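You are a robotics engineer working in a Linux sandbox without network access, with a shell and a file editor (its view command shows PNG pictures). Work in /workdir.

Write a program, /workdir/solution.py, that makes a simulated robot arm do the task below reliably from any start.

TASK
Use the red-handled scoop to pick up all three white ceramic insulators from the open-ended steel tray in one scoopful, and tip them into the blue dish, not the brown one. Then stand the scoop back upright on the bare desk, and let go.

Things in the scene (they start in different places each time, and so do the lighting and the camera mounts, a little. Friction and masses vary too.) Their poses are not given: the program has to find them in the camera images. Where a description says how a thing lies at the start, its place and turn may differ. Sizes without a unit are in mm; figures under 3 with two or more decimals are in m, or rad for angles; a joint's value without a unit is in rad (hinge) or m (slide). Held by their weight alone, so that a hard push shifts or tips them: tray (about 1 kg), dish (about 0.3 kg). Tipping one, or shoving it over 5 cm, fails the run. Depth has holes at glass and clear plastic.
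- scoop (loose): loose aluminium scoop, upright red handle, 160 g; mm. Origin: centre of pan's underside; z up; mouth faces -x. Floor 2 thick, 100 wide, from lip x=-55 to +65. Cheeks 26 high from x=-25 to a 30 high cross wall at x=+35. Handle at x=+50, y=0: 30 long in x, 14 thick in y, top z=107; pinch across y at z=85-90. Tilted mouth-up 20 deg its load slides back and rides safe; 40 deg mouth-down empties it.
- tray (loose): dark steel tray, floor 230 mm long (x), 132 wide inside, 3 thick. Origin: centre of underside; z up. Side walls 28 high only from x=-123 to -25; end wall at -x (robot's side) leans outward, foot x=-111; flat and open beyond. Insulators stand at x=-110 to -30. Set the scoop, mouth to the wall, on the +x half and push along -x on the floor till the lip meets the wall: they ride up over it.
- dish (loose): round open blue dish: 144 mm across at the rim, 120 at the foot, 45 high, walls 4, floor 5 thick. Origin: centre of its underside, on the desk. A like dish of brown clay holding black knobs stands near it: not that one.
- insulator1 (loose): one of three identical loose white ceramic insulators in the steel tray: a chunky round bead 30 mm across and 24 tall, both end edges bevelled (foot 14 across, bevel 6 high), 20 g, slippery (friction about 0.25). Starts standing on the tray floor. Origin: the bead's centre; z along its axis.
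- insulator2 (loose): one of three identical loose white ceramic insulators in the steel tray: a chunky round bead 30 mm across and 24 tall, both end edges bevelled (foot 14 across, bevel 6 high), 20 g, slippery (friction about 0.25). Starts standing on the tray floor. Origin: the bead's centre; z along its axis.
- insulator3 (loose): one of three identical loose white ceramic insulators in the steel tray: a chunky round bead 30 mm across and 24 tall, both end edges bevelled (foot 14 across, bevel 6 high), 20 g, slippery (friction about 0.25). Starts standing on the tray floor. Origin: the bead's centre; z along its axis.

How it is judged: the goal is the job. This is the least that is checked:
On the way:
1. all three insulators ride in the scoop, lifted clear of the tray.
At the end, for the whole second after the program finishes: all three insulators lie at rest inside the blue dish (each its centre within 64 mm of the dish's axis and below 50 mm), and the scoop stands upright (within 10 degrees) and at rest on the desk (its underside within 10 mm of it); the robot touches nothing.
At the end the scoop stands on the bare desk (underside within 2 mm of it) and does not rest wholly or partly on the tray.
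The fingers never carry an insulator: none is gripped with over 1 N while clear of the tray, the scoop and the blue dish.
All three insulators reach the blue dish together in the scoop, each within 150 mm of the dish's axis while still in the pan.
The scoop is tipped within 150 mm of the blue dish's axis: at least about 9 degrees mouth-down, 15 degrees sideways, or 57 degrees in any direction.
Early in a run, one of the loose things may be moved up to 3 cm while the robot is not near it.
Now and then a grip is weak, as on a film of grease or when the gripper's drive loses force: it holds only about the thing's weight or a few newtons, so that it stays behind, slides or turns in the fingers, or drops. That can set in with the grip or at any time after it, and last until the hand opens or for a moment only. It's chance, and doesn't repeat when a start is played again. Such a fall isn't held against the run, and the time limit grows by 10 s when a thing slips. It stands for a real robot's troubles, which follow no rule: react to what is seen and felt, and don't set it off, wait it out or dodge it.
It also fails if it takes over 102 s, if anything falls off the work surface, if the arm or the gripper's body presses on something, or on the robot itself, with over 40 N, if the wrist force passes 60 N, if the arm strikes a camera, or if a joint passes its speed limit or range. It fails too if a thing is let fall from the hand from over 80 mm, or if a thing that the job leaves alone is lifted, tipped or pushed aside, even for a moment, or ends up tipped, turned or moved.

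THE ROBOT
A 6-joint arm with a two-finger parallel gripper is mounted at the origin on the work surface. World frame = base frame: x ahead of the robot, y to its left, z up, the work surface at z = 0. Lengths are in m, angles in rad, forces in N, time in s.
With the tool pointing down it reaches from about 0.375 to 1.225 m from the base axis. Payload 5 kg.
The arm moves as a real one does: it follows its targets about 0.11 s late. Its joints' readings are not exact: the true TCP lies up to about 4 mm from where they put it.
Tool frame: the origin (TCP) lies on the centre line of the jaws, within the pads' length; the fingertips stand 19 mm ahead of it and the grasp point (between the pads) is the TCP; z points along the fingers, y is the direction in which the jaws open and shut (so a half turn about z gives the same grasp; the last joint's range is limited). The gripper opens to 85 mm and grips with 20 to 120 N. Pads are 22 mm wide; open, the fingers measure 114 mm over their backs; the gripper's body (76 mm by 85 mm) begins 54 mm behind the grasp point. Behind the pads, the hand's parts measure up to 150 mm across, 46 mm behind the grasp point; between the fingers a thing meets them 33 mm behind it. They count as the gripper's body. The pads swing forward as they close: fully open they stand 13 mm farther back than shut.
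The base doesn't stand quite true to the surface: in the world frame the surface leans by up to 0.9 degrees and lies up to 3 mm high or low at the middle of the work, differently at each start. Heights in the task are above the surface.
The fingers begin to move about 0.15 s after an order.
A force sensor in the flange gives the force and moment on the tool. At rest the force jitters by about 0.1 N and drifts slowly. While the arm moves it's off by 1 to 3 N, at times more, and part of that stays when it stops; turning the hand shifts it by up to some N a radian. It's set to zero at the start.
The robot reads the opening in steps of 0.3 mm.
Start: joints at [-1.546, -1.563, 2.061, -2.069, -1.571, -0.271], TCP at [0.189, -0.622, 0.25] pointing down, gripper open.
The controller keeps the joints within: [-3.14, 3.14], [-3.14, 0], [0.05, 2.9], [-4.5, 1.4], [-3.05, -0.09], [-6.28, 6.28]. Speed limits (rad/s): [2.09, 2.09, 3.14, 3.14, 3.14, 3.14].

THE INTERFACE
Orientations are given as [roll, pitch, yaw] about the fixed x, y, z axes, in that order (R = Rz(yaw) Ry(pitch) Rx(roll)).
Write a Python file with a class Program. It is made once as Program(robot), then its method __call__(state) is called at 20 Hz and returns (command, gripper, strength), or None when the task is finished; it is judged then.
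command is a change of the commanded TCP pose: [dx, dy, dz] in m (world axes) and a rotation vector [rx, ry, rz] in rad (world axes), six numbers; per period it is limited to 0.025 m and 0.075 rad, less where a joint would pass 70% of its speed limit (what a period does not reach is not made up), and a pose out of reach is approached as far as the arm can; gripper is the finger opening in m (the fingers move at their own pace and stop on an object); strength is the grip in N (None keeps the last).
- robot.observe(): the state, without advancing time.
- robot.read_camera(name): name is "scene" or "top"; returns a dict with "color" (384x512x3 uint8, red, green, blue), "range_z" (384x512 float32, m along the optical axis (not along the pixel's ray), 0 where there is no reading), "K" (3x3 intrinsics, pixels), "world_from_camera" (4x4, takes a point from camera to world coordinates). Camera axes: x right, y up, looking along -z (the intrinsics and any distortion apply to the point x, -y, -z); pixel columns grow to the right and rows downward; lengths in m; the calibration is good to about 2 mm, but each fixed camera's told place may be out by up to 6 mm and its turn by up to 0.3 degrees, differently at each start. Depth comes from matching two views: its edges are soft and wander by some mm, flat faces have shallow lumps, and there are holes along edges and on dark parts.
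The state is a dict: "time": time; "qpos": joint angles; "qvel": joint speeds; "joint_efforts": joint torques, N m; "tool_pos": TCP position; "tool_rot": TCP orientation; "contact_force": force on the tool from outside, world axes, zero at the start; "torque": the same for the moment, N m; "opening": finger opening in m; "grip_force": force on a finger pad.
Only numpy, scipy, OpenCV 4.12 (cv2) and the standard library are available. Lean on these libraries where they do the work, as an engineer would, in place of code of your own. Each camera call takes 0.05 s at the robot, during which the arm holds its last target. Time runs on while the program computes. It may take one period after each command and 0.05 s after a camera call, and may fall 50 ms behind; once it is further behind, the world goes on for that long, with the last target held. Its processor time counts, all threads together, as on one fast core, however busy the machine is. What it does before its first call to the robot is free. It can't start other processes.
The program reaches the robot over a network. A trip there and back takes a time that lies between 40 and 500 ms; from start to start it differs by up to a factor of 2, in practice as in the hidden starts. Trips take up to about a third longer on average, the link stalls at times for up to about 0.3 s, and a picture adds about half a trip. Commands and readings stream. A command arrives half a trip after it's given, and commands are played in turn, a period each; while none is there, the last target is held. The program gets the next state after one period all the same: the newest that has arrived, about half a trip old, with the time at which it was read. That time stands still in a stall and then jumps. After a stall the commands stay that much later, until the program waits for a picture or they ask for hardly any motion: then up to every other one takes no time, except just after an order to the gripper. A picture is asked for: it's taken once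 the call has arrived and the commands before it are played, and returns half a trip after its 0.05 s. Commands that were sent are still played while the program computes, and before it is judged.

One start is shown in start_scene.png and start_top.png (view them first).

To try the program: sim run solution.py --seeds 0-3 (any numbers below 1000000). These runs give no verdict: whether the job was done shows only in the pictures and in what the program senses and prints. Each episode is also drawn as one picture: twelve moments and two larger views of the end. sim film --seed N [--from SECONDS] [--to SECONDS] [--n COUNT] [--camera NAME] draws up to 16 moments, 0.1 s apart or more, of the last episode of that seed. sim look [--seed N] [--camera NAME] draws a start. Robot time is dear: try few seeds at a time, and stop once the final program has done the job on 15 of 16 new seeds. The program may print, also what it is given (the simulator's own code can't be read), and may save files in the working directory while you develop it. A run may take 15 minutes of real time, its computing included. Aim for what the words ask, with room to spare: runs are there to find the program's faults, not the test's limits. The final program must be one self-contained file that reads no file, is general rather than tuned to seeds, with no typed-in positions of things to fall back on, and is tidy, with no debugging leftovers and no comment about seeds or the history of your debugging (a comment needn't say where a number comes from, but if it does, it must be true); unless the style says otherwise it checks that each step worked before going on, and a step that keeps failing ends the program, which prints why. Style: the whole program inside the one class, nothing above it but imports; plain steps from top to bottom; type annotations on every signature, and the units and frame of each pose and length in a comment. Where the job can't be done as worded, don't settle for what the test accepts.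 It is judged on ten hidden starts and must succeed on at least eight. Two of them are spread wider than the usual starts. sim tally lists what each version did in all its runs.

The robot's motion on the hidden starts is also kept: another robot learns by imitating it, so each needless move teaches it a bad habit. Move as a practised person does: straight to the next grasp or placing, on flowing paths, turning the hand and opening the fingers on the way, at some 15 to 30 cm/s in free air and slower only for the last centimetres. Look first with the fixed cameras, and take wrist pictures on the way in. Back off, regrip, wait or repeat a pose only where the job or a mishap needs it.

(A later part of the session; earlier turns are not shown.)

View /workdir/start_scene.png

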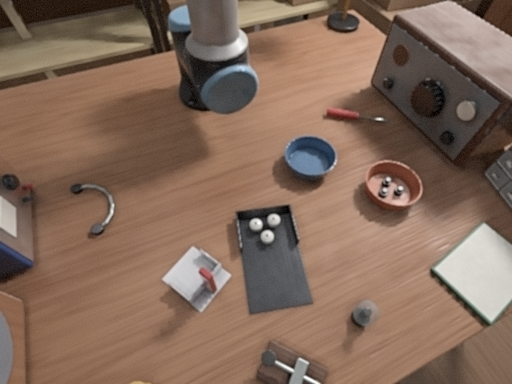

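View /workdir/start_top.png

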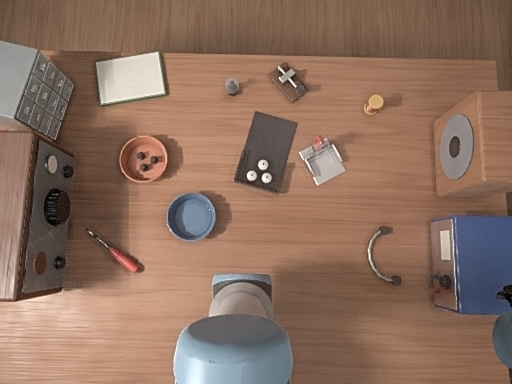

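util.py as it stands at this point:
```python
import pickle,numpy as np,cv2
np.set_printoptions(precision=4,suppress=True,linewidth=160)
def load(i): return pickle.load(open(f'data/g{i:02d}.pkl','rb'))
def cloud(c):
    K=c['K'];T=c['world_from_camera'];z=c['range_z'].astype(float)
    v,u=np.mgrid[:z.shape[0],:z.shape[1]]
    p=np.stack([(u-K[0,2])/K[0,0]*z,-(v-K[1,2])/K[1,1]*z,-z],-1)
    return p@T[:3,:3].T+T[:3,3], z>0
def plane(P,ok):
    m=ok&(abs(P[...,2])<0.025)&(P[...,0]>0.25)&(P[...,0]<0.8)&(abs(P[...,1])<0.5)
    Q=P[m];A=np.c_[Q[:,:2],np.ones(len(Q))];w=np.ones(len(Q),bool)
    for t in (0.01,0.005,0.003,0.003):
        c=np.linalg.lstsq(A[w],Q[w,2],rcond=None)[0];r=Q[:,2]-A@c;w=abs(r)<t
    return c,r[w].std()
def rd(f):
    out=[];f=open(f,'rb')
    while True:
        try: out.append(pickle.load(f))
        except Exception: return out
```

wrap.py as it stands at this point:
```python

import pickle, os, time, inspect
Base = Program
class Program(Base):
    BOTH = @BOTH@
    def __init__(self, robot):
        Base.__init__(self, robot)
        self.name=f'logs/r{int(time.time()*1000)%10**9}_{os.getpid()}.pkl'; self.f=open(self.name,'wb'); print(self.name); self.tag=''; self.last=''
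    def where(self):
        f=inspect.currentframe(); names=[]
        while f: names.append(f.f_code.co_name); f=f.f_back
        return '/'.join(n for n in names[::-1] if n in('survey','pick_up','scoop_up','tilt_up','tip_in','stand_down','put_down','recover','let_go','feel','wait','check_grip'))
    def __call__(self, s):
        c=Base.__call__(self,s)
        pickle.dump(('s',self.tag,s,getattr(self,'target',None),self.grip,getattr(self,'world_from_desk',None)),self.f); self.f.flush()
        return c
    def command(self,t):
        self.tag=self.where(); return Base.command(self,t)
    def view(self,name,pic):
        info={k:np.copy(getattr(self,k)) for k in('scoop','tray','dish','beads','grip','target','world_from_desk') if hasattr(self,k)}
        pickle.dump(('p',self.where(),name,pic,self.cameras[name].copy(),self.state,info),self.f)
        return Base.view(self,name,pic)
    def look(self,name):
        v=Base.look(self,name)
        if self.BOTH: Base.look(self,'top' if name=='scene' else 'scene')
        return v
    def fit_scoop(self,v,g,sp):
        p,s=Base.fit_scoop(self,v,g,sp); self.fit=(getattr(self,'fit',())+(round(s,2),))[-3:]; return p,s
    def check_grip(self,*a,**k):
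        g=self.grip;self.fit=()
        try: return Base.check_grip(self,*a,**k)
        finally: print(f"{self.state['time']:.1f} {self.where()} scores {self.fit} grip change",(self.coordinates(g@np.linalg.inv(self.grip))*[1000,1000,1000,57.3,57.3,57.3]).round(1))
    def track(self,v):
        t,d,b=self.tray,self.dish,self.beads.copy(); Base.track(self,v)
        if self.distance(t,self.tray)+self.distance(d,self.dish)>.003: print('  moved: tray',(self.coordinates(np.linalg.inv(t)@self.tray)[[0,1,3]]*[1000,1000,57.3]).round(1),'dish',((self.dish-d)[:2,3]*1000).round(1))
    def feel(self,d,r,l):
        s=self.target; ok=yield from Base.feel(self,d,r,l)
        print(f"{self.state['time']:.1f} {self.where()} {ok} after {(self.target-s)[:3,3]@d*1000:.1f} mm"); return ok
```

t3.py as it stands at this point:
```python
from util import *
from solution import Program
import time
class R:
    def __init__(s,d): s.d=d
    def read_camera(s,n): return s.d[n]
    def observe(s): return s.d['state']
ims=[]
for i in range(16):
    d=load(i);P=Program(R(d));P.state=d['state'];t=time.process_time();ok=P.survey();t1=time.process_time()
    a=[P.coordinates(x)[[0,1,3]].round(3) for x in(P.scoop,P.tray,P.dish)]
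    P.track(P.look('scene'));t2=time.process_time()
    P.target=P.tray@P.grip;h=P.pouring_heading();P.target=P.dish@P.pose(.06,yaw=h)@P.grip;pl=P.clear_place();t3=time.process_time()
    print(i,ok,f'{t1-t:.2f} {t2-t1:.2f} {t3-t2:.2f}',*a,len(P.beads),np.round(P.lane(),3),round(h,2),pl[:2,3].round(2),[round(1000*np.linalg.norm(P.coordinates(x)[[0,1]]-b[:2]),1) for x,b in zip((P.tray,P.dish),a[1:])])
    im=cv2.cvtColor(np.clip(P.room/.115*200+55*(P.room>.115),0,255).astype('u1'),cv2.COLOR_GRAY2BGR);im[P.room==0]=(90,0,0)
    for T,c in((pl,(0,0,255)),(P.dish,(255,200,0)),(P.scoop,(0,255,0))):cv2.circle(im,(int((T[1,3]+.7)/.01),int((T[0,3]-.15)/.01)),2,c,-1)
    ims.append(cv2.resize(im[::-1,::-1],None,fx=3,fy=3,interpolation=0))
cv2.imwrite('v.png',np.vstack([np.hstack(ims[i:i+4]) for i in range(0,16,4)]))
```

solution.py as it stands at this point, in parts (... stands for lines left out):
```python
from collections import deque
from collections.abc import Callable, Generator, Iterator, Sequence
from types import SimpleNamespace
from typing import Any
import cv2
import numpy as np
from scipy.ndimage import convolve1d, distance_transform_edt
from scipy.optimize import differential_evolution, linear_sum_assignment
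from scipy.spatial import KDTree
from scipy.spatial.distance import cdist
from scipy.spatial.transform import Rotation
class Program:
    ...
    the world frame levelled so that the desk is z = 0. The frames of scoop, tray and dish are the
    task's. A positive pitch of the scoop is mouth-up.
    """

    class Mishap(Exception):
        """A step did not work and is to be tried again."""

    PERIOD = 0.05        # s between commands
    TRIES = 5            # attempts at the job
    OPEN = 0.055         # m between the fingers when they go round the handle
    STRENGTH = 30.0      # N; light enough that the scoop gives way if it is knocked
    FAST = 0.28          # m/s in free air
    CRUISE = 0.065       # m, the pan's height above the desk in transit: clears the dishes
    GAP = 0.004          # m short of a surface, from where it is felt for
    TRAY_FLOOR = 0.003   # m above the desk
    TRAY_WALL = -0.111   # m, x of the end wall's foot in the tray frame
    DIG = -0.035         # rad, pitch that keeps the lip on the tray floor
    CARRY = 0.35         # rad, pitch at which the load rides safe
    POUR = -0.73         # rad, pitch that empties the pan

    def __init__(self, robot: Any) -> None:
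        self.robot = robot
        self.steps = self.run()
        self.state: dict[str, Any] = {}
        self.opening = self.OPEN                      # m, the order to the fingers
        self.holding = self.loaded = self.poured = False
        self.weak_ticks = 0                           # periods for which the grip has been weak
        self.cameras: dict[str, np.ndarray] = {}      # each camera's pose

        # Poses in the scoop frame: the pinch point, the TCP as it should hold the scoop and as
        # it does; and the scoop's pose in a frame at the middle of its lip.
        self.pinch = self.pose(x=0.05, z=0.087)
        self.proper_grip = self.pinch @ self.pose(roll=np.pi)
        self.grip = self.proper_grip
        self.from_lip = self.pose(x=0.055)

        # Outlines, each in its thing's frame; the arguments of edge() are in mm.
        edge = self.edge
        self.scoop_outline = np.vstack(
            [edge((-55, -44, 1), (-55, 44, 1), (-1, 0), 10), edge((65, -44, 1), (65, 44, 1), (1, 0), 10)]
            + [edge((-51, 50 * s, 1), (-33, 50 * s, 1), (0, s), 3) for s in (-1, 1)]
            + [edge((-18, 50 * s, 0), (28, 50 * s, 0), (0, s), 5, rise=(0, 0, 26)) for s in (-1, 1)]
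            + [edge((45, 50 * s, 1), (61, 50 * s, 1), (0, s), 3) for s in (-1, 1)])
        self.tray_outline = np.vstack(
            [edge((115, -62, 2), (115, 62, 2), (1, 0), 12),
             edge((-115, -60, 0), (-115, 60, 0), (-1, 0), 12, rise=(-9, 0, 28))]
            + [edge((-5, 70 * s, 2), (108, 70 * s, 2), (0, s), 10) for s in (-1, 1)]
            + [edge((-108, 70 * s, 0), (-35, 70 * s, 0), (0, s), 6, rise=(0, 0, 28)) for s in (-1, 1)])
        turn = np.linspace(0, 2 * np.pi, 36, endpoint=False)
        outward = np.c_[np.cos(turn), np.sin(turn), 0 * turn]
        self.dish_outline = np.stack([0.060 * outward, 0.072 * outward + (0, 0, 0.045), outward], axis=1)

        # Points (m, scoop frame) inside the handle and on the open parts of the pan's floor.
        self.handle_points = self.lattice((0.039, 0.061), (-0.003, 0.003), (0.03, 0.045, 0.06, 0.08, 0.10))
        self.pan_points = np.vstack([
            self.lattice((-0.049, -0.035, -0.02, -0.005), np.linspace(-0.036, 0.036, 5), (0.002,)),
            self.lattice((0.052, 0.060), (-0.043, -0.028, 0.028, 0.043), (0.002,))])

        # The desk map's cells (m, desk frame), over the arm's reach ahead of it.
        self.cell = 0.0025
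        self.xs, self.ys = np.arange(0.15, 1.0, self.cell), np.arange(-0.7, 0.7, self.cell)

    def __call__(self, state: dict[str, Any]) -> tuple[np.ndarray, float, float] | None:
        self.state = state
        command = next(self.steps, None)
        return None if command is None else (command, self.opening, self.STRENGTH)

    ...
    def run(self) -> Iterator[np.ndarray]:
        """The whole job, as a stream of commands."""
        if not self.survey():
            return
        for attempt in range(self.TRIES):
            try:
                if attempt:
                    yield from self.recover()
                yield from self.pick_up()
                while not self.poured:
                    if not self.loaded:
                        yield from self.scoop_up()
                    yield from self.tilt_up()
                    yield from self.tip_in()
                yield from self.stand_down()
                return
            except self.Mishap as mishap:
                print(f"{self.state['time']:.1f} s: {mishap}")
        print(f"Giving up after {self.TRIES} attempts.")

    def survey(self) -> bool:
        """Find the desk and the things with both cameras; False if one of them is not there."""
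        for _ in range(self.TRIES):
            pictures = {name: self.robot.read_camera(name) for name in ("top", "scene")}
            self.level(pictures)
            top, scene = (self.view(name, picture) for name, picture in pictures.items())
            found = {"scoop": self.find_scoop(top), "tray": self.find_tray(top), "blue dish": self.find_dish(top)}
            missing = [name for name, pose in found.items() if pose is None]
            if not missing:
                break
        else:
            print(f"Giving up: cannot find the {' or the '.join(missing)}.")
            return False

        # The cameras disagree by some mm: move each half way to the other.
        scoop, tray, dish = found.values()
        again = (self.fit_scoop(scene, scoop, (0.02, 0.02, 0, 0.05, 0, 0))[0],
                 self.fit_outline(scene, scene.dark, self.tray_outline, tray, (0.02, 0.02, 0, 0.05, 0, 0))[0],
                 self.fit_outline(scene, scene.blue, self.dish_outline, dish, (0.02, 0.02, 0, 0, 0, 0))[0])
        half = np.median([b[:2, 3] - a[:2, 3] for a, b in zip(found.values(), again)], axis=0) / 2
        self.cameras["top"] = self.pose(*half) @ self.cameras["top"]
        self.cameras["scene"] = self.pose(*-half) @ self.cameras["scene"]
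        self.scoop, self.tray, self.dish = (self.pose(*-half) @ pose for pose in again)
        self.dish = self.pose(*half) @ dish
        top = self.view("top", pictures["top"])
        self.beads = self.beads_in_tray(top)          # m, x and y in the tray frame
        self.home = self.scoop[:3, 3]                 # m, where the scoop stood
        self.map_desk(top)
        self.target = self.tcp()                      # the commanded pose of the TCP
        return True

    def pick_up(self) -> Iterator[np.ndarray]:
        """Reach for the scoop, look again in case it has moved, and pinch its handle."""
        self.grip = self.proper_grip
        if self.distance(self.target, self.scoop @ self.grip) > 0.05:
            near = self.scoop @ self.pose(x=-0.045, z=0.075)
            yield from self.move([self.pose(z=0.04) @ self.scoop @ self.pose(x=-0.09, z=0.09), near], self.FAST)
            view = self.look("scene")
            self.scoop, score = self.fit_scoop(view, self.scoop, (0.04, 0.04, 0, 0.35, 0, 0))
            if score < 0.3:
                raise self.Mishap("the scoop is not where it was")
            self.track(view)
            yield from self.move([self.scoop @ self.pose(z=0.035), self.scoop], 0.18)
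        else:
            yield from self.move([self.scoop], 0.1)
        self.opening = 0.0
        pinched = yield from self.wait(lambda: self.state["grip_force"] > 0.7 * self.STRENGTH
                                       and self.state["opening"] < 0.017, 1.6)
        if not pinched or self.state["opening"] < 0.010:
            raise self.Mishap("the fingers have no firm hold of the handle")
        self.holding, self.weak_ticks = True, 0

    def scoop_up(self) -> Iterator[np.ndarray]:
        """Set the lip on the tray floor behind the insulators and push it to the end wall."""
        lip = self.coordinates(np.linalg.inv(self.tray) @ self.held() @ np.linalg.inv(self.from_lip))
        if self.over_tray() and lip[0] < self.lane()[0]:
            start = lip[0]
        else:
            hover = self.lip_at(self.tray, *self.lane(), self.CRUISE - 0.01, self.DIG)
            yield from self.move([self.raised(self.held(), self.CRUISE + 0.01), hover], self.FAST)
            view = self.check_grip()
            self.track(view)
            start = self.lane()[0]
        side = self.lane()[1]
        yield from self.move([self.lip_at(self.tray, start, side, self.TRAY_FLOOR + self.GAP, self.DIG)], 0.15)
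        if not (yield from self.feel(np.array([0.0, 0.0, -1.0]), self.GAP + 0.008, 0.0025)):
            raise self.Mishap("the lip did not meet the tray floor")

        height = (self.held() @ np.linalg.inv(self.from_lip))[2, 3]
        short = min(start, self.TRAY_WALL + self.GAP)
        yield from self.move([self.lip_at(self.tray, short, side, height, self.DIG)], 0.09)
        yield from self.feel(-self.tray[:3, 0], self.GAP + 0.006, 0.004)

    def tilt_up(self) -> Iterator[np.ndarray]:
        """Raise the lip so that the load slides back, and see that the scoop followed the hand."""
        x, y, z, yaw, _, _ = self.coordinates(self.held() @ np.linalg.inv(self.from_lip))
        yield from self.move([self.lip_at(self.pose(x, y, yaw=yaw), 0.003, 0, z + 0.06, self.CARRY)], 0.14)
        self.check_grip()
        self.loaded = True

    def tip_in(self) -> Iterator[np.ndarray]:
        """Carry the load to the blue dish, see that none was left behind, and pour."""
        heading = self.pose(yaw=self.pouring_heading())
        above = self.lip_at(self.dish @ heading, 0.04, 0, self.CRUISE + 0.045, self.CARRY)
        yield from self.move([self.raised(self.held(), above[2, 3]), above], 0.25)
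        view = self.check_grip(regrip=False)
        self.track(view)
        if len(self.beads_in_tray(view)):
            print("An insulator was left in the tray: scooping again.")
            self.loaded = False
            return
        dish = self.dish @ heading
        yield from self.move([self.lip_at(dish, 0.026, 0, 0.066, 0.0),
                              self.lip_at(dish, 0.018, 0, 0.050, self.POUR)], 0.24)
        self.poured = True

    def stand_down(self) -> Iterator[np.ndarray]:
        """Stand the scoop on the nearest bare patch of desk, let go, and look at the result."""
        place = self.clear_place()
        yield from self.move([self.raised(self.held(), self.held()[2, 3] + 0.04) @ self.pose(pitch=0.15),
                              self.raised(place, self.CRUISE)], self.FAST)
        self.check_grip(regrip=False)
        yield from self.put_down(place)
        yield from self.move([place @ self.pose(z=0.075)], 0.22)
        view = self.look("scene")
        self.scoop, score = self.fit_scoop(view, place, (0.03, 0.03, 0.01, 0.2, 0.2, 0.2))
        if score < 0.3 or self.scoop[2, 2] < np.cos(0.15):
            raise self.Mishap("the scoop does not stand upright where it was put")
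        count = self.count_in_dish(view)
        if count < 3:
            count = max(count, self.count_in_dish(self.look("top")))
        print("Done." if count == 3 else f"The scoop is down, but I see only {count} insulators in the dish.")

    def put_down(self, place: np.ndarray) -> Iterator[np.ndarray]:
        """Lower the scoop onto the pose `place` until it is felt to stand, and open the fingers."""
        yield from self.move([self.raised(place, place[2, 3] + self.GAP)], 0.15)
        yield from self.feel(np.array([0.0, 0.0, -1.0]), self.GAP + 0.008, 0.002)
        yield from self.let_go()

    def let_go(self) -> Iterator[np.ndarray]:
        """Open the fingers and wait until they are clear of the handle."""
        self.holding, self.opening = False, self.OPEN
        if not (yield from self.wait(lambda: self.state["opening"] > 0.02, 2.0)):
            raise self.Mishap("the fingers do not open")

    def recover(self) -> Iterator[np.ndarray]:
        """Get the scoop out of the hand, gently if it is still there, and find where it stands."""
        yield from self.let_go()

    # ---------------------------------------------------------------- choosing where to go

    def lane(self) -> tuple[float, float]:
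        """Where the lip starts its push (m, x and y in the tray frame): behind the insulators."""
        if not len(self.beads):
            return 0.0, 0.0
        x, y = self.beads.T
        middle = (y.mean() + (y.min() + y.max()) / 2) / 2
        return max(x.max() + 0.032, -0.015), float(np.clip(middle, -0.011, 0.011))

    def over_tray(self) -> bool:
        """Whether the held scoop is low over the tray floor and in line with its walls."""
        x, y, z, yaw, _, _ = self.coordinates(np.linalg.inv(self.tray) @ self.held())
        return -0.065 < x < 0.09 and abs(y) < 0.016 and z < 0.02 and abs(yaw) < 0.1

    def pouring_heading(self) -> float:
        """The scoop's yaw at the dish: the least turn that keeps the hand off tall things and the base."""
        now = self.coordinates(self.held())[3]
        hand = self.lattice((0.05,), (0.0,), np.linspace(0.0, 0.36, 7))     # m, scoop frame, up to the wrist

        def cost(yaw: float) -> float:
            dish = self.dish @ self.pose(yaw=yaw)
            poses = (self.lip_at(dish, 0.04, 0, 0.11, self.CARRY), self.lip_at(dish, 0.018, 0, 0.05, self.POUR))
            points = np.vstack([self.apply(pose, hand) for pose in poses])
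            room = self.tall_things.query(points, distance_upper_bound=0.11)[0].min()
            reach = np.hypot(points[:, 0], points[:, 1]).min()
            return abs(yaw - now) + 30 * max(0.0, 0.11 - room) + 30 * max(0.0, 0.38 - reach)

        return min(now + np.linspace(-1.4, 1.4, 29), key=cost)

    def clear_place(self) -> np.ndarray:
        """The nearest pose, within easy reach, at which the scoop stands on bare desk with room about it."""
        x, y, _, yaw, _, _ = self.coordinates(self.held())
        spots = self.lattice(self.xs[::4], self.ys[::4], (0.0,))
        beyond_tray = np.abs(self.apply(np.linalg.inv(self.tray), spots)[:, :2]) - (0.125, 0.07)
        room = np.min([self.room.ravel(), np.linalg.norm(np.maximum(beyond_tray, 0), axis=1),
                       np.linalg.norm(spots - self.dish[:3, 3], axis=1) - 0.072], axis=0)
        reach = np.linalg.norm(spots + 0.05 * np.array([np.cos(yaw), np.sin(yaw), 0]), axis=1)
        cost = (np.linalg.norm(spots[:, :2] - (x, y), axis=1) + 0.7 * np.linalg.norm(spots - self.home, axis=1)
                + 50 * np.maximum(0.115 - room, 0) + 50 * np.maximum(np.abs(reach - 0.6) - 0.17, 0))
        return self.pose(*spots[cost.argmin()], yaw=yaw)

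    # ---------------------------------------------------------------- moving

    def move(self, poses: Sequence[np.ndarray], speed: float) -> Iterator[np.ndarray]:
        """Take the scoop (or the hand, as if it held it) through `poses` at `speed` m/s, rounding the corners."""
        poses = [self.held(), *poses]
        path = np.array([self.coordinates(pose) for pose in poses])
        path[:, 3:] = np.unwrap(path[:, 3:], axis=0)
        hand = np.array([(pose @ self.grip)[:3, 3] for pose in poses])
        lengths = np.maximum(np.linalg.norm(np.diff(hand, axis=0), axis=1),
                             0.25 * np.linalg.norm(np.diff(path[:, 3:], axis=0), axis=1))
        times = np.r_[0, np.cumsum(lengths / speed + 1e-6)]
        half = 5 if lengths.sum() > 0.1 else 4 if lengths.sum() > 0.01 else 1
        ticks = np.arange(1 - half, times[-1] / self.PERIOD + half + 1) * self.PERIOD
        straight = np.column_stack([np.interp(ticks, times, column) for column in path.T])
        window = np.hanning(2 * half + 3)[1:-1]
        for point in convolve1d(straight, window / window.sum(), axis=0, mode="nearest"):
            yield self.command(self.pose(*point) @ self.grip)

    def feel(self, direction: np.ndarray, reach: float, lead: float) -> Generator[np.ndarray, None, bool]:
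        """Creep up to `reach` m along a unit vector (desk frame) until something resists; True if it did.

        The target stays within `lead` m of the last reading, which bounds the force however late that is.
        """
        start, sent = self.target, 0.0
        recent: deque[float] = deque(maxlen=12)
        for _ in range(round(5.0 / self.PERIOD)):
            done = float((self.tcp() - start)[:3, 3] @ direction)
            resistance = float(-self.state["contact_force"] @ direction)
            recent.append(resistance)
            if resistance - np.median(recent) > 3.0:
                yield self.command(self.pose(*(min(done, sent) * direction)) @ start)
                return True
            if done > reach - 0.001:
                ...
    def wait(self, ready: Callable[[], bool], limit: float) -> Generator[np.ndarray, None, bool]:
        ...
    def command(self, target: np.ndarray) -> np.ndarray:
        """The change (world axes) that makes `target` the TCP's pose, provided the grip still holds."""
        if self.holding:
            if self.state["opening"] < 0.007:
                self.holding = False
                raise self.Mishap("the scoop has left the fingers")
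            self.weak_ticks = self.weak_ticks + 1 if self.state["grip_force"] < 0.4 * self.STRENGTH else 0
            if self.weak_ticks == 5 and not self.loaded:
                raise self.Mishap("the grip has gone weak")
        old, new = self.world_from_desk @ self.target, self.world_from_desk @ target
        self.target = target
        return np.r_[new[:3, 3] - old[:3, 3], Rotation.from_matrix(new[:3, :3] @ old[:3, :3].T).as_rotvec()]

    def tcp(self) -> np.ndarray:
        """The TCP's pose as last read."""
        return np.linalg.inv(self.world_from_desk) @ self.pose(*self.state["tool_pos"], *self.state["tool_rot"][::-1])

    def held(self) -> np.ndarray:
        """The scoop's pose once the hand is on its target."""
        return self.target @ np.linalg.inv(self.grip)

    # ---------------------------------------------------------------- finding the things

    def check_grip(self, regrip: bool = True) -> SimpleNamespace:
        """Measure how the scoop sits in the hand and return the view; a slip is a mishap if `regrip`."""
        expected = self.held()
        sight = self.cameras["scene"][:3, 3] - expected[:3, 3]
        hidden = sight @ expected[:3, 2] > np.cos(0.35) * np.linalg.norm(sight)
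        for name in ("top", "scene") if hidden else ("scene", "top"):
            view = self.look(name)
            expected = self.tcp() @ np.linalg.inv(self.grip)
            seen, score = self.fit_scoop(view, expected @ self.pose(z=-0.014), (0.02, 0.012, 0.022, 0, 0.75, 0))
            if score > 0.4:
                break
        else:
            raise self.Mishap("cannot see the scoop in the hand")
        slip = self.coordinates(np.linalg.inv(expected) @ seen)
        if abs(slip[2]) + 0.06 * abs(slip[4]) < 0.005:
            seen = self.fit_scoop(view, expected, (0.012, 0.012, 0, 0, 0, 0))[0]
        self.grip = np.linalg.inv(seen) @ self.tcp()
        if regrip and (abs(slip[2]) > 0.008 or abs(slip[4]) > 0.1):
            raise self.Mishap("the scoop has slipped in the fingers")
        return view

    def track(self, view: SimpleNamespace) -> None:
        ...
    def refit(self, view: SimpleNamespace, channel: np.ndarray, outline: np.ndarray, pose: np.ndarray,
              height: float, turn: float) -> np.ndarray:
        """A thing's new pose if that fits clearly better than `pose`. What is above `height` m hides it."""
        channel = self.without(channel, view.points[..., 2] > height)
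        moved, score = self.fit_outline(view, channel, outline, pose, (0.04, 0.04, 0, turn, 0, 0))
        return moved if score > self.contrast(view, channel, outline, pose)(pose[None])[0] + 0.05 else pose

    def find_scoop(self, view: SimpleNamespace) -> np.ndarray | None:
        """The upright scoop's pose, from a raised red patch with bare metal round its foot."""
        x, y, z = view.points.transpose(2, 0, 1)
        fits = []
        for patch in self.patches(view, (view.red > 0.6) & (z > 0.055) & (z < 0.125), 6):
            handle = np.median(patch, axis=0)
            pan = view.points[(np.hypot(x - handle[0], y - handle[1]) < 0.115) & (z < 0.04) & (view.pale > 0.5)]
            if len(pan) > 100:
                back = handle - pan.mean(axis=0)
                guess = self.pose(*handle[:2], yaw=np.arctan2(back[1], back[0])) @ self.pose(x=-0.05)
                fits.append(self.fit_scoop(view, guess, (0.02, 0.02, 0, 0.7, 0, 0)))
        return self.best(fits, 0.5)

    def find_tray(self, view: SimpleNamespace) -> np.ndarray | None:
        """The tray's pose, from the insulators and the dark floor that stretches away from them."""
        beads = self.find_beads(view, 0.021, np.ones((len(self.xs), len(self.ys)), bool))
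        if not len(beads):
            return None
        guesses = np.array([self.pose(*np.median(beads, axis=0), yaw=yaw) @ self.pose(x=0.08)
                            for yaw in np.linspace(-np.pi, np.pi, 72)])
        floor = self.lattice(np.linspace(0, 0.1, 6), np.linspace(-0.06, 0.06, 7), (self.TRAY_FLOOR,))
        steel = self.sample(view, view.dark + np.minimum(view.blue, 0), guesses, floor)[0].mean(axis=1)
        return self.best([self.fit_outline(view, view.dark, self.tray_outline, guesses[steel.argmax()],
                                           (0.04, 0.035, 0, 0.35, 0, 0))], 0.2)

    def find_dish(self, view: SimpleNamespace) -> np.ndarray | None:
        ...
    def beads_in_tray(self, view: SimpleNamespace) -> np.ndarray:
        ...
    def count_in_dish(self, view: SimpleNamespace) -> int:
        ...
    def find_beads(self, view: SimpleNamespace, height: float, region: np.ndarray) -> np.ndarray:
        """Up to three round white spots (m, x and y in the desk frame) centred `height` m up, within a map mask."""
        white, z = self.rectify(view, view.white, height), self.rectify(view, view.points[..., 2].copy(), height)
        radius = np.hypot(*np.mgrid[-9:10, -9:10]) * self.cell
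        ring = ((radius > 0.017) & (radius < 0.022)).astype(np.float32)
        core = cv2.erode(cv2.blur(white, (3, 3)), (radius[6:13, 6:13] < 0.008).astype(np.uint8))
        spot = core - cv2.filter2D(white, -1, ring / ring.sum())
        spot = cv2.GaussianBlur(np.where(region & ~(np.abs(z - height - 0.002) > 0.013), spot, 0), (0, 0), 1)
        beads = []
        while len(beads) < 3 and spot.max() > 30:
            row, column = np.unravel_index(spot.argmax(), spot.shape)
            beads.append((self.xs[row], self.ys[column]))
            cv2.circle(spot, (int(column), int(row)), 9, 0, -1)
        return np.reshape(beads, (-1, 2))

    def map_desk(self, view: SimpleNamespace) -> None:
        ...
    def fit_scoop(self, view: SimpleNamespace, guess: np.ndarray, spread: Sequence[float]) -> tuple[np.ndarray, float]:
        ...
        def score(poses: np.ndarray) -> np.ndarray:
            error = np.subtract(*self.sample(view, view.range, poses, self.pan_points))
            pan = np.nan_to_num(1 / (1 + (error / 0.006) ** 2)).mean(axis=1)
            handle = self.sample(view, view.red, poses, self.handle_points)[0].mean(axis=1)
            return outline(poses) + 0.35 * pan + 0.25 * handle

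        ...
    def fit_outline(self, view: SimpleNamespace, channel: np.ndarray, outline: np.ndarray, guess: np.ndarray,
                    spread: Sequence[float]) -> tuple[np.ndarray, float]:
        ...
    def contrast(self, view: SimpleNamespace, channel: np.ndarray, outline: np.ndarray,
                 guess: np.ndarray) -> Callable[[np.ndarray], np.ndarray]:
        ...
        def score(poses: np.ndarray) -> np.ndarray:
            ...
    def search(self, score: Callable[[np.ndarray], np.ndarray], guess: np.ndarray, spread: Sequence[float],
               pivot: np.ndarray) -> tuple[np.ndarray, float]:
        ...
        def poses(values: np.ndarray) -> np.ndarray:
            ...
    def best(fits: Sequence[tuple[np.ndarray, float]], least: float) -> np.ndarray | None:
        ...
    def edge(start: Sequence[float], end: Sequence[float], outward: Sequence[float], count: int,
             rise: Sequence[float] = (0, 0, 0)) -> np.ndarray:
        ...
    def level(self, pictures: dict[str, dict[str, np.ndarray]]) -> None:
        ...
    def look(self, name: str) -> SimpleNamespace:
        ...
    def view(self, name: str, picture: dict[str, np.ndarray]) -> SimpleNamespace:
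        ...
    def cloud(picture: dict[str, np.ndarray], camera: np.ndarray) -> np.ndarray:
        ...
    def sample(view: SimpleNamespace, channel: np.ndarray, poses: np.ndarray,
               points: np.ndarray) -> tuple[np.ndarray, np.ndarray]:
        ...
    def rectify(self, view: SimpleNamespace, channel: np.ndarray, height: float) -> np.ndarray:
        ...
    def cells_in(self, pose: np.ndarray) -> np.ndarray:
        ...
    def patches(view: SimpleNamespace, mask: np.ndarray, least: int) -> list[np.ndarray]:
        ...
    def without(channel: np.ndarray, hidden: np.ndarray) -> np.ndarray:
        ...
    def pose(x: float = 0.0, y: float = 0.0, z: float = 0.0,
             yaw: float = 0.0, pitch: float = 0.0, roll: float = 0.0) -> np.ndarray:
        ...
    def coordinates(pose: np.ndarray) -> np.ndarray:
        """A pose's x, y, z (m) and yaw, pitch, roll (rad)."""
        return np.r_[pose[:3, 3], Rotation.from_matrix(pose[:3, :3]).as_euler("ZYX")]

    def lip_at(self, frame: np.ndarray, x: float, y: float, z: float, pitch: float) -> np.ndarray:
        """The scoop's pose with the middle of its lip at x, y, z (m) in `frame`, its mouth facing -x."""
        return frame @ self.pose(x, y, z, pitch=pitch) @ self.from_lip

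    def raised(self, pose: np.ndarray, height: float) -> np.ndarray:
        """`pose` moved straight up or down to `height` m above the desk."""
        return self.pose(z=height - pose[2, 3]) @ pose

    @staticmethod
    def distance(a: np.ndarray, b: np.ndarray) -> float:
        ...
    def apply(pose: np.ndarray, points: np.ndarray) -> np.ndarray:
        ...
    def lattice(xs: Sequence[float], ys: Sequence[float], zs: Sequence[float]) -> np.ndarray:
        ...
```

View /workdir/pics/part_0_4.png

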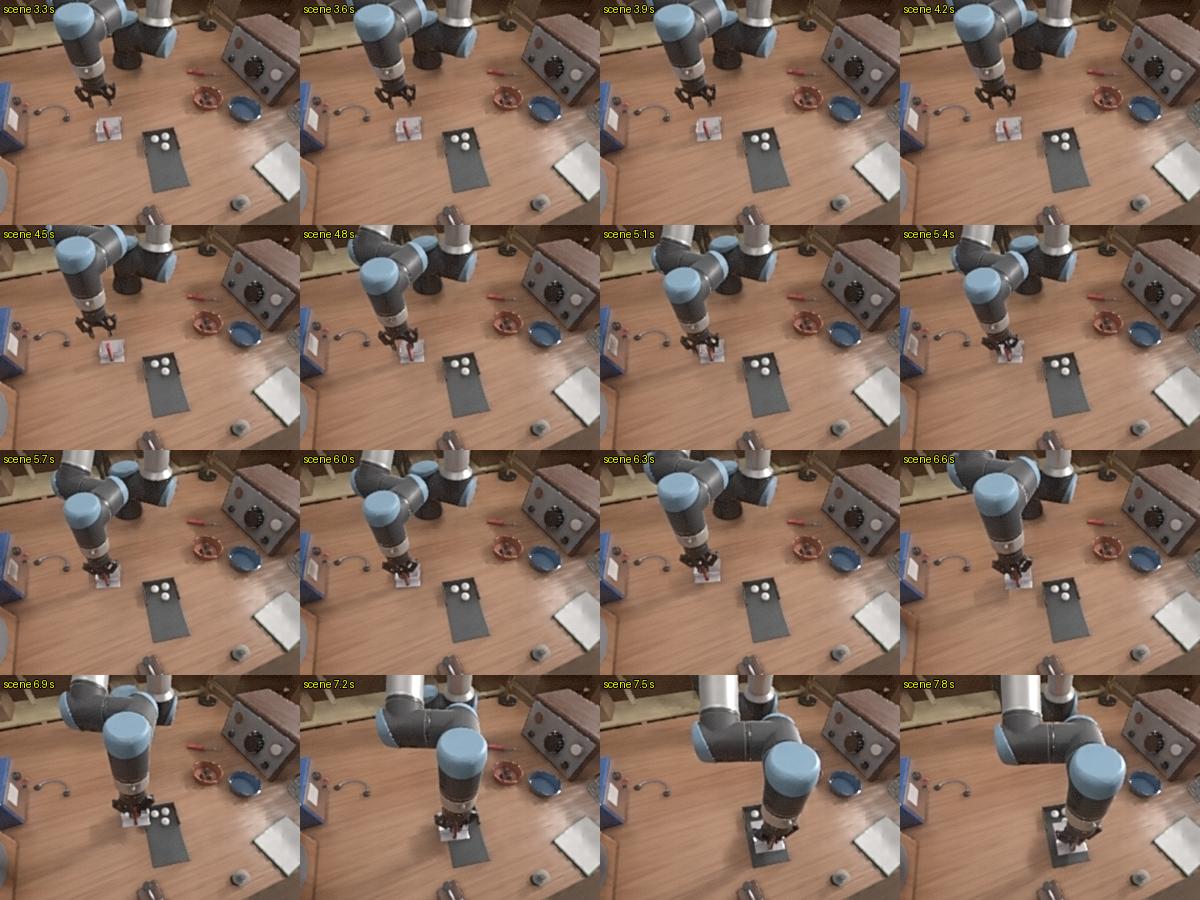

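```bash
cd /workdir; (cat solution.py; cat <<'E'
Base=Program
class Program(Base):
    def run(self):
        self.survey()
        yield from self.pick_up()
        self.holding=False
        for st in (20.,30.):
            self.STRENGTH=st
            yield from self.wait(lambda:False,.6)
            t0=self.target;out=[]
            for i in range(45):
                yield self.command(self.pose(z=-.00015)@self.target)
                f=self.state['contact_force'][2];out.append(round(f))
                if f>42: break
            print(st,self.state['grip_force'],out)
            yield from self.move([self.pose(z=.004)@self.held()],.05)
E
) > ex.py; sim run ex.py --seeds 7-8
```

```text
seed 7: ran (10.96 s, 0.2 s of it while the program computed)
  peaks (forces smoothed over 0.04 s; joint_speed as a share of its limit): {'wrist_N': 53.75, 'joint_speed': 0.24}
  printed:
    20.0 37.47619271278381 [3, 3, 4, 4, 4, 5, 7, 9, 12, 15, 17, 19, 22, 24, 26, 28, 30, 32, 35, 37, 39, 42, 44]
    30.0 36.933833956718445 [-1, -1, -1, -1, -2, -1, -2, 0, 2, 4, 7, 9, 11, 14, 16, 18, 19, 22, 25, 27, 29, 31, 34, 35, 38, 40, 43]
seed 8: ran (10.77 s, 0.21 s of it while the program computed)
  peaks (forces smoothed over 0.04 s; joint_speed as a share of its limit): {'wrist_N': 50.48, 'joint_speed': 0.22}
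  printed:
    20.0 40.50261855125427 [5, 5, 5, 5, 5, 7, 8, 10, 12, 14, 16, 17, 20, 22, 24, 26, 27, 29, 31, 33, 35, 37, 38, 40, 42]
    30.0 41.00480139255524 [2, 2, 2, 2, 2, 3, 5, 7, 9, 11, 13, 14, 16, 18, 20, 22, 24, 26, 28, 30, 31, 34, 35, 37, 39, 41, 43]
seed 7 drawn, picture: /workdir/pics/film_24_7.png
seed 8 drawn, picture: /workdir/pics/film_24_8.png
2 run
```

```bash
cd /workdir; python3 - <<'E'
s=open('solution.py').read()
def between(a,b,new):
    global s
    i=s.index(a);j=s.index(b,i);s=s[:i]+new+s[j:]
between("    PERIOD = ","    def __init__",'''    PERIOD = 0.05        # s between commands
    TRIES = 5            # attempts at a step that fails
    OPEN = 0.085         # m between the open fingers
    STRENGTH = 40.0      # N; a knock on the lip turns the scoop in the fingers rather than load the wrist
    FAST = 0.28          # m/s in free air
    CRUISE = 0.065       # m, the pan's height above the desk in transit: clears the dishes
    GAP = 0.004          # m short of a surface, from where it is felt for
    TRAY_FLOOR = 0.003   # m above the desk
    TRAY_WALL = -0.111   # m, x of the end wall's foot in the tray frame
    LIP_FIRST = -0.25    # rad, pitch of the empty scoop as it comes down
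    DIG = -0.045         # rad, pitch that keeps the lip on the tray floor
    CARRY = 0.37         # rad, pitch at which the load rides safe
    POUR = -0.73         # rad, pitch that empties the pan

''')
between("        self.opening = self.OPEN ","        self.cameras: dict",'''        self.recent: deque[dict[str, Any]] = deque(maxlen=14)     # the last states, oldest first
        self.opening = self.OPEN                      # m, the order to the fingers
        self.holding = False                          # the fingers are shut on the handle
        self.aloft = False                            # the scoop is off the ground
        self.pushed = False                           # the pan may hold insulators
        self.loaded = False                           # the pan has left the tray with all of them
        self.poured = False
        self.weak_ticks = 0                           # periods for which the grip has been weak
''')
s=s.replace("        self.state = state\n        command","        self.state = state\n        self.recent.append(state)\n        command")
between("        for attempt in range(self.TRIES):","    def survey",'''        for _ in range(self.TRIES):
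            try:
                if not self.holding:
                    yield from self.pick_up()
                if not self.loaded:
                    yield from self.scoop_up()
                if not self.poured:
                    yield from self.tilt_up()
                    yield from self.tip_in()
                if not self.poured:
                    continue
                yield from self.stand_down()
            except self.Mishap as mishap:
                print(f"At {self.state['time']:.1f} s {mishap}.")
                yield from self.give_back()
            view = yield from self.relocate_scoop()
            if view is None:
                print("Giving up: the scoop is out of sight or has fallen over.")
                return
            if self.poured and self.stands_clear():
                self.report(view)
                return
        if self.holding:
            yield from self.give_back()
        print(f"Giving up: the job did not work in {self.TRIES} attempts.")

''')
between("    def pick_up","    def pouring_heading",'''    def pick_up(self) -> Iterator[np.ndarray]:
        """Reach for the scoop, look again in case it has moved, and pinch its handle."""
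        if self.distance(self.held(), self.scoop) > 0.09:
            yield from self.move([self.scoop @ self.pose(x=-0.07, z=0.12), self.scoop @ self.pose(x=-0.04, z=0.03)],
                                 [self.FAST, 0.2])
            view = self.look("scene")
            self.scoop, score = self.fit_scoop(view, self.scoop, (0.04, 0.04, 0, 0.35, 0, 0))
            if score < 0.35:
                raise self.Mishap("the scoop is not where it was")
            self.track(view)
        for command in self.move([self.scoop], [0.12]):
            if self.distance(self.held(), self.scoop) < 0.015:
                self.opening = 0.0
            yield command
        pinched = yield from self.wait(lambda: self.state["grip_force"] > 0.7 * self.STRENGTH
                                       and self.state["opening"] < 0.017, 1.6)
        if not pinched or self.state["opening"] < 0.010:
            raise self.Mishap("the fingers have no firm hold of the handle")
        self.holding, self.weak_ticks = True, 0

    def scoop_up(self) -> Iterator[np.ndarray]:
        """Set the lip on the tray floor behind the insulators and push it to the end wall."""
        if self.aloft or not self.in_tray(self.held()):
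            if not (yield from self.land(self.lane(), self.DIG)):
                raise self.Mishap("the lip did not meet the tray floor where it should")

        # One picture holds both scoop and tray, so the camera's error drops out of their alignment.
        view = self.look("scene")
        seen, score = self.fit_scoop(view, self.held(), (0.025, 0.015, 0, 0, 0, 0))
        if score > 0.3:
            self.grip = np.linalg.inv(seen) @ self.target
        self.track(view)

        x, _, z = self.lip_in(self.tray, self.held())
        y = self.lip_in(self.tray, self.lane())[1]
        self.pushed = True
        yield from self.move([self.lip_at(self.tray, max(x - 0.004, self.TRAY_WALL + self.GAP), y, z, self.DIG),
                              self.lip_at(self.tray, self.TRAY_WALL + self.GAP, y, z, self.DIG)], [0.09, 0.09])
        yield from self.feel(-self.tray[:3, 0], self.blocked, 0.003)

    def tilt_up(self) -> Iterator[np.ndarray]:
        """Raise the lip so that the load slides back, and see that the scoop followed the hand."""
        x, y, z = self.lip_in(np.eye(4), self.held())
        self.aloft = True
        yield from self.move([self.lip_at(self.pose(x, y, z, self.heading()), 0.002, 0, 0.06, self.CARRY)], [0.16])
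        _, slipped = self.check_grip()
        if slipped:
            raise self.Mishap("the scoop has slipped in the fingers")
        self.loaded = True

    def tip_in(self) -> Iterator[np.ndarray]:
        """Carry the load to the blue dish, and pour unless an insulator was left in the tray."""
        heading = self.pose(yaw=self.pouring_heading())
        above = self.lip_at(self.dish @ heading, 0.04, 0, self.CRUISE + 0.045, self.CARRY)
        yield from self.move([self.raised(self.held(), above[2, 3]), above], [0.2, self.FAST])
        view, _ = self.check_grip()
        self.track(view)
        self.beads = self.beads_in_tray(view)
        if len(self.beads):
            print(f"At {self.state['time']:.1f} s there is still an insulator in the tray.")
            self.loaded = False
            return
        dish = self.dish @ heading
        self.poured, self.pushed = True, False
        yield from self.move([self.lip_at(dish, 0.026, 0, 0.066, 0.0), self.lip_at(dish, 0.018, 0, 0.05, self.POUR)],
                             [0.25, 0.22])

    def stand_down(self) -> Iterator[np.ndarray]:
        """Stand the scoop on a bare patch of desk, let go, and lift the hand clear."""
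        yield from self.land(self.clear_place(), -0.015)
        yield from self.let_go()
        yield from self.move([self.held() @ self.pose(x=-0.03, z=0.07)], [0.2])

    def report(self, view: SimpleNamespace) -> None:
        """Say whether the insulators are seen in the blue dish."""
        count = self.count_in_dish(view)
        if count < 3:
            count = max(count, self.count_in_dish(self.look("top")))
        print("Done." if count == 3 else f"The scoop stands, but only {count} of 3 insulators are seen in the dish.")

    # ---------------------------------------------------------------- putting down, and mishaps

    def land(self, place: np.ndarray, pitch: float) -> Generator[np.ndarray, None, bool]:
        """Bring the scoop to the level pose `place` until its lip, at `pitch`, is felt to touch.

        The empty scoop comes down lip first: if it has slid in the fingers, it then turns in them
        instead of jamming flat. False if the ground is met too early or not at all.
        """
        now, lip = self.held(), place @ np.linalg.inv(self.from_lip)
        poses, speeds = [self.lip_at(lip, 0, 0, self.GAP, pitch)], [0.09]
        low_in_tray = self.in_tray(now) and self.in_tray(place) and now[2, 3] < 0.05
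        if self.distance(self.raised(now, place[2, 3]), place) > 0.03 and not low_in_tray:
            lift = max(self.CRUISE + 0.01 - min(now[2, 3], self.lip_in(np.eye(4), now)[2]), 0.0)
            steep = pitch if self.pushed else self.LIP_FIRST
            poses = [self.pose(z=lift) @ now,
                     *(self.lip_at(lip, 0, 0, z, steep) for z in (self.CRUISE, 0.035, self.GAP)), *poses]
            speeds = [self.FAST, self.FAST, 0.12, 0.05, 0.1]
        self.aloft, on_time = True, True
        for command in self.move(poses, speeds):
            yield command
            if np.linalg.norm(self.lip_in(lip, self.held())) < 0.045 and self.pressed(5.0):
                on_time = False
                yield self.command(self.tcp())
                break
        else:
            on_time = yield from self.feel(np.array([0.0, 0.0, -1.0]), self.pressed, 0.0025)
        self.aloft, self.scoop = False, place
        return on_time

    def let_go(self) -> Iterator[np.ndarray]:
        """Open the fingers and wait until they are clear of the handle."""
        self.holding, self.aloft, self.opening, self.grip = False, False, self.OPEN, self.proper_grip
        yield from self.wait(lambda: self.state["opening"] > 0.02, 2.0)

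    def give_back(self) -> Iterator[np.ndarray]:
        """Empty the hand; a scoop that is still in it first goes back to the tray or to where it stood."""
        in_the_air, self.holding = self.holding and self.aloft, False
        if in_the_air:
            yield from self.land(min(self.lane(), self.scoop, key=lambda p: self.distance(p, self.held())), -0.015)
        yield from self.let_go()

    def relocate_scoop(self) -> Generator[np.ndarray, None, SimpleNamespace | None]:
        """Find the scoop that has left the hand, and return the view that shows it (None if none does)."""
        view = self.look("scene")
        below = self.pose(*self.held()[:2, 3], yaw=self.heading())
        scoop, score = self.fit_scoop(view, below, (0.05, 0.025, 0, 0.2, 0, 0))
        if score < 0.6:
            # It fell, or lies askew: step out of the cameras' way and search the desk.
            above = self.raised(below, 0.12)
            yield from self.move([self.raised(self.held(), 0.12), above @ self.pose(x=-0.06)], [0.2, self.FAST])
            for name in ("scene", "top"):
                view = self.look(name)
                scoop = self.find_scoop(view, askew=True)
                if scoop is not None:
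                    break
            else:
                return None
        self.track(view)
        level_in_tray = scoop[2, 3] < 0.001 and self.in_tray(scoop)
        self.scoop = self.raised(scoop, self.TRAY_FLOOR) if level_in_tray else scoop
        if not self.poured and (level_in_tray or len(self.beads_in_tray(view))):
            self.loaded = False
        return view

    def stands_clear(self) -> bool:
        """Whether the scoop stands upright on the desk, with no part of it on the tray."""
        rim = self.apply(self.scoop, self.scoop_outline[:, 0])
        return self.scoop[2, 2] > np.cos(0.1) and self.scoop[2, 3] < 0.008 and self.off_tray(rim).min() > 0.002

    # ---------------------------------------------------------------- choosing where to go

    def lane(self) -> np.ndarray:
        """The scoop's level pose on the tray floor from which it is pushed: behind the insulators, centred on them."""
        x, y = self.beads.T if len(self.beads) else (np.array([self.TRAY_WALL]), np.zeros(1))
        middle = (y.mean() + (y.min() + y.max()) / 2) / 2
        return self.lip_at(self.tray, max(x.max() + 0.035, -0.008), np.clip(middle, -0.011, 0.011), self.TRAY_FLOOR, 0)

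    def in_tray(self, scoop: np.ndarray) -> bool:
        """Whether a scoop with this pose is on or above the tray floor, in line with the walls."""
        x, y, _, yaw, _, _ = self.coordinates(np.linalg.inv(self.tray) @ scoop)
        return -0.075 < x < 0.1 and abs(y) < 0.022 and abs(yaw) < 0.25

    def off_tray(self, points: np.ndarray) -> np.ndarray:
        """How far (m) points in the desk frame lie outside the tray, seen from above."""
        beyond = np.abs(self.apply(np.linalg.inv(self.tray), points)[:, :2] + (0.004, 0)) - (0.119, 0.07)
        return np.linalg.norm(np.maximum(beyond, 0), axis=1)

''')
s=s.replace("now = self.coordinates(self.held())[3]","now = self.heading()")
between("        beyond_tray = ","        reach = np.linalg.norm(spots",'''        room = np.min([self.room.ravel(), self.off_tray(spots),
                       np.linalg.norm(spots - self.dish[:3, 3], axis=1) - 0.072], axis=0)
''')
between("    def move(","    def wait(",'''    def move(self, poses: Sequence[np.ndarray], speeds: Sequence[float]) -> Iterator[np.ndarray]:
        """Take the scoop (or the hand, as if it held it) to each pose at its speed (m/s), rounding the corners."""
        poses = [self.held(), *poses]
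        path = np.array([self.coordinates(pose) for pose in poses])
        path[:, 3:] = np.unwrap(path[:, 3:], axis=0)
        hand = np.array([(pose @ self.grip)[:3, 3] for pose in poses])
        lengths = np.maximum(np.linalg.norm(np.diff(hand, axis=0), axis=1),            # a rad counts as 0.25 m
                             0.25 * np.linalg.norm(np.diff(path[:, 3:], axis=0), axis=1))
        times = np.r_[0, np.cumsum(lengths / speeds + 1e-6)]
        half = 5 if max(speeds) > 0.2 else 3                                           # periods of smoothing
        ticks = np.arange(1 - half, times[-1] / self.PERIOD + half) * self.PERIOD
        straight = np.column_stack([np.interp(ticks, times, column) for column in path.T])
        window = np.hanning(2 * half + 3)[1:-1]
        for point in convolve1d(straight, window / window.sum(), axis=0, mode="nearest")[:-1]:
            yield self.command(self.pose(*point) @ self.grip)
        yield self.command(poses[-1] @ self.grip)

    def feel(self, direction: np.ndarray, touching: Callable[[], bool],
             lead: float) -> Generator[np.ndarray, None, bool]:
        """Creep along a unit vector (desk frame), for up to three gaps, until `touching`; True if it did.

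        The target stays within `lead` m of the last reading, which bounds the force however late that is.
        """
        start, sent, reach = self.target, 0.0, 3 * self.GAP
        for _ in range(round(5.0 / self.PERIOD)):
            done = max(float((self.tcp() - start)[:3, 3] @ direction), -0.001)
            if touching():
                yield self.command(self.pose(*(done * direction)) @ start)
                return True
            if done > reach - 0.001:
                break
            sent = max(sent, min(sent + lead / 5, max(done, 0.0) + lead, reach))
            yield self.command(self.pose(*(sent * direction)) @ start)
        return False

    def pressed(self, least: float = 3.0) -> bool:
        """Whether the upward force on the tool has just risen by `least` N."""
        forces = [state["contact_force"][2] for state in self.recent]
        return forces[-1] - np.median(forces) > least

    def blocked(self) -> bool:
        """Whether something has begun to hold the lip back. The moment (N m) shows it better than the force."""
        moments = [-state["torque"] @ self.tray[:3, 1] for state in self.recent]
        return min(moments[-2:]) - np.median(moments) > 0.35

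''')
s=s.replace("if self.weak_ticks == 5 and not self.loaded:","if self.weak_ticks == 3 and not self.poured and (not self.loaded or self.in_tray(self.held())):")
s=s.replace('''    # ---------------------------------------------------------------- finding the things
''','''    def heading(self) -> float:
        """The yaw (rad, desk frame) of the scoop in the hand."""
        return self.coordinates(self.held())[3]

    # ---------------------------------------------------------------- finding the things
''')
between("    def check_grip","    def track",'''    def check_grip(self) -> tuple[SimpleNamespace, bool]:
        """Measure how the scoop sits in the hand. Returns the view, and whether the scoop has slipped."""
        expected = self.held()
        sight = self.cameras["scene"][:3, 3] - expected[:3, 3]
        behind_hand = sight @ expected[:3, 2] > np.cos(0.35) * np.linalg.norm(sight)
        for name in ("top", "scene") if behind_hand else ("scene", "top"):
            view = self.look(name)
            firm, firm_score = self.fit_scoop(view, expected, (0.008, 0.008, 0, 0, 0, 0))
            loose, loose_score = self.fit_scoop(view, firm @ self.pose(z=-0.016), (0.025, 0.008, 0.024, 0, 0.9, 0))
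            if max(firm_score, loose_score) > 0.4:
                slipped = loose_score > firm_score + 0.12
                self.grip = np.linalg.inv(loose if slipped else firm) @ self.target
                return view, slipped
        return view, False

''')
between("    def find_scoop","    def find_tray",'''    def find_scoop(self, view: SimpleNamespace, askew: bool = False) -> np.ndarray | None:
        """The scoop's pose, from a raised red patch with a pan below it; if `askew`, it may lean on something."""
        z = view.points[..., 2]
        fits = []
        for patch in self.patches(view, (view.red > 0.6) & (z > 0.055) & (z < 0.17), 6):
            guess = self.pose(*np.median(patch, axis=0)[:2]) @ self.pose(x=-0.05)
            level, score = self.fit_scoop(view, guess, (0.015, 0.015, 0, np.pi, 0, 0))
            fits.append(self.fit_scoop(view, level, (0.006, 0.006, 0, 0.1, 0, 0)))
            if askew and score < 0.85:
                guess = self.pose(*np.median(patch, axis=0), self.heading()) @ self.pose(x=-0.05, z=-0.08)
                leaning, score = self.fit_scoop(view, guess, (0.02, 0.02, 0.025, 0.8, 0.8, 0.6))
                fits.append((leaning, score - 0.08))
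        return self.best(fits, 0.55)

''')
s=s.replace("region & ~(np.abs(z - height - 0.002) > 0.013)","region & (np.abs(z - height - 0.002) < 0.013)").replace("spot.max() > 30","spot.max() > 35")
s=s.replace('''    def raised(self''','''    def lip_in(self, frame: np.ndarray, scoop: np.ndarray) -> np.ndarray:
        """Where (m, in `frame`) the middle of the lip is, for a scoop with this pose."""
        return (np.linalg.inv(frame) @ scoop @ np.linalg.inv(self.from_lip))[:3, 3]

    def raised(self''')
s=s.replace("""            handle = self.sample(view, view.red, poses, self.handle_points)[0].mean(axis=1)
""","""            pan *= 0.5 + 0.5 * np.clip(self.sample(view, view.pale, poses, self.pan_points)[0] / 0.6, 0, 1).mean(axis=1)
            handle = self.sample(view, view.red, poses, self.handle_points)[0].mean(axis=1)
""")
open('solution.py','w').write(s)
s=open('wrap.py').read()
s=s.replace("'put_down','recover',","'land','give_back','relocate_scoop','report',")
s=s.replace("names=[]","names=[]; f=f.f_back")
s=s.replace("self.fit=(getattr(self,'fit',())+(round(s,2),))[-3:]; return p,s","self.fit=(getattr(self,'fit',())+(round(s,2),))[-4:]\n        if 'check_grip' not in self.where() and 'survey' not in self.where(): print(f\"{self.state['time']:.1f} {self.where()} fit {s:.2f}\",(self.coordinates(np.linalg.inv(g)@p)*[1000,1000,1000,57.3,57.3,57.3]).round(1)+0)\n        return p,s")
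s=s.replace("""    def feel(self,d,r,l):
        s=self.target; ok=yield from Base.feel(self,d,r,l)""","""    def feel(self,d,r,l):
        s=self.target; ok=yield from Base.feel(self,d,r,l)""")
open('wrap.py','w').write(s)
E
cat > t7.py <<'E'
from util import *
from solution import Program
import time
class R:
    def __init__(s,d): s.d=d
    def read_camera(s,n): return s.d[n]
    def observe(s): return s.d['state']
for i in range(16):
    d=load(i);P=Program(R(d));P.state=d['state'];t=time.process_time();ok=P.survey();t1=time.process_time()
    a=P.find_scoop(P.look('top'));t2=time.process_time();b=P.find_scoop(P.look('scene'),True);t3=time.process_time()
    print(i,ok,f'{t1-t:.2f} {t2-t1:.2f} {t3-t2:.2f}',P.coordinates(P.scoop)[[0,1,3]].round(3),len(P.beads),*[None if x is None else (P.coordinates(np.linalg.inv(P.scoop)@x)*[1000,1000,1000,57,57,57]).round(1) for x in(a,b)])
E
OMP_NUM_THREADS=1 python3 t7.py
```

```text
0 True 0.49 0.24 2.03 [ 0.485 -0.419 -0.556] 3 [ 1.  -1.5  0.  -0.9  0.   0. ] [-0.   0.4  0.   0.1  0.   0. ]
1 True 0.56 0.40 0.92 [ 0.6   -0.309 -0.041] 3 [-0.1 -4.2  0.  -0.3  0.   0. ] [ 0.1  0.1  0.  -0.2  0.   0. ]
2 True 0.34 0.17 1.15 [ 0.516 -0.392  0.271] 3 [ 0.7  2.5 -0.  -0.9  0.   0. ] [ 0.1  0.  -0.   0.2  0.   0. ]
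3 True 0.72 0.50 1.36 [ 0.44  -0.217 -0.222] 3 [-0.8  3.4  0.  -0.9  0.   0. ] [ 0.1 -0.1  0.   0.2  0.   0. ]
4 True 0.44 0.31 1.01 [ 0.412 -0.185  0.605] 3 [-1.7 -3.2  0.   1.9  0.   0. ] [ 0.3 -0.3 -0.   0.1  0.   0. ]
5 True 1.39 1.27 0.66 [ 0.452 -0.248 -0.267] 3 [ 0.1  1.7  0.  -0.1  0.   0. ] [-0.2  0.2 -0.  -0.3  0.   0. ]
6 True 0.76 0.57 2.76 [ 0.517 -0.185  0.01 ] 3 [ 0.   1.3  0.  -0.8  0.   0. ] [ 0.2 -0.1  0.   0.1  0.   0. ]
7 True 0.50 0.50 2.03 [ 0.543 -0.246 -0.053] 3 [ 5.1  1.   0.  -1.6  0.   0. ] [-0.1 -0.1  0.   0.1  0.   0. ]
8 True 1.77 1.57 1.93 [ 0.525 -0.374  0.184] 3 [ 2.2  2.4  0.  -0.4  0.   0. ] [-0.  0.  0.  0.  0.  0.]
9 True 0.78 0.59 2.56 [ 0.429 -0.41   0.187] 3 [ 0.   0.1  0.  -1.5  0.   0. ] [0.3 0.1 0.  0.4 0.  0. ]
10 True 0.63 0.40 2.49 [ 0.611 -0.322 -0.241] 3 [-0.4  3.   0.   1.4  0.   0. ] [-0. -0.  0.  0.  0.  0.]
11 True 0.58 0.34 0.98 [ 0.552 -0.295 -0.391] 3 [ 0.8 -0.7  0.  -0.1  0.   0. ] [-0.2 -0.2  0.   0.2  0.   0. ]
12 True 1.78 1.42 1.61 [ 0.385 -0.178 -0.191] 3 [0.6 0.1 0.  0.3 0.  0. ] [ 0.1 -0.   0.   0.1  0.   0. ]
13 True 1.32 1.37 1.65 [ 0.615 -0.27  -0.388] 3 [1.2 2.5 0.  0.4 0.  0. ] [0.1 0.2 0.  0.1 0.  0. ]
14 True 0.41 0.27 1.96 [ 0.564 -0.202  0.703] 3 [-1.6 -2.8  0.  -0.1  0.   0. ] [ 0.  -0.   0.   0.2  0.   0. ]
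15 True 0.43 0.26 1.49 [ 0.49  -0.276 -0.132] 3 [-0.3  2.5  0.   0.2  0.   0. ] [ 0.  -0.   0.   0.2  0.   0. ]
```

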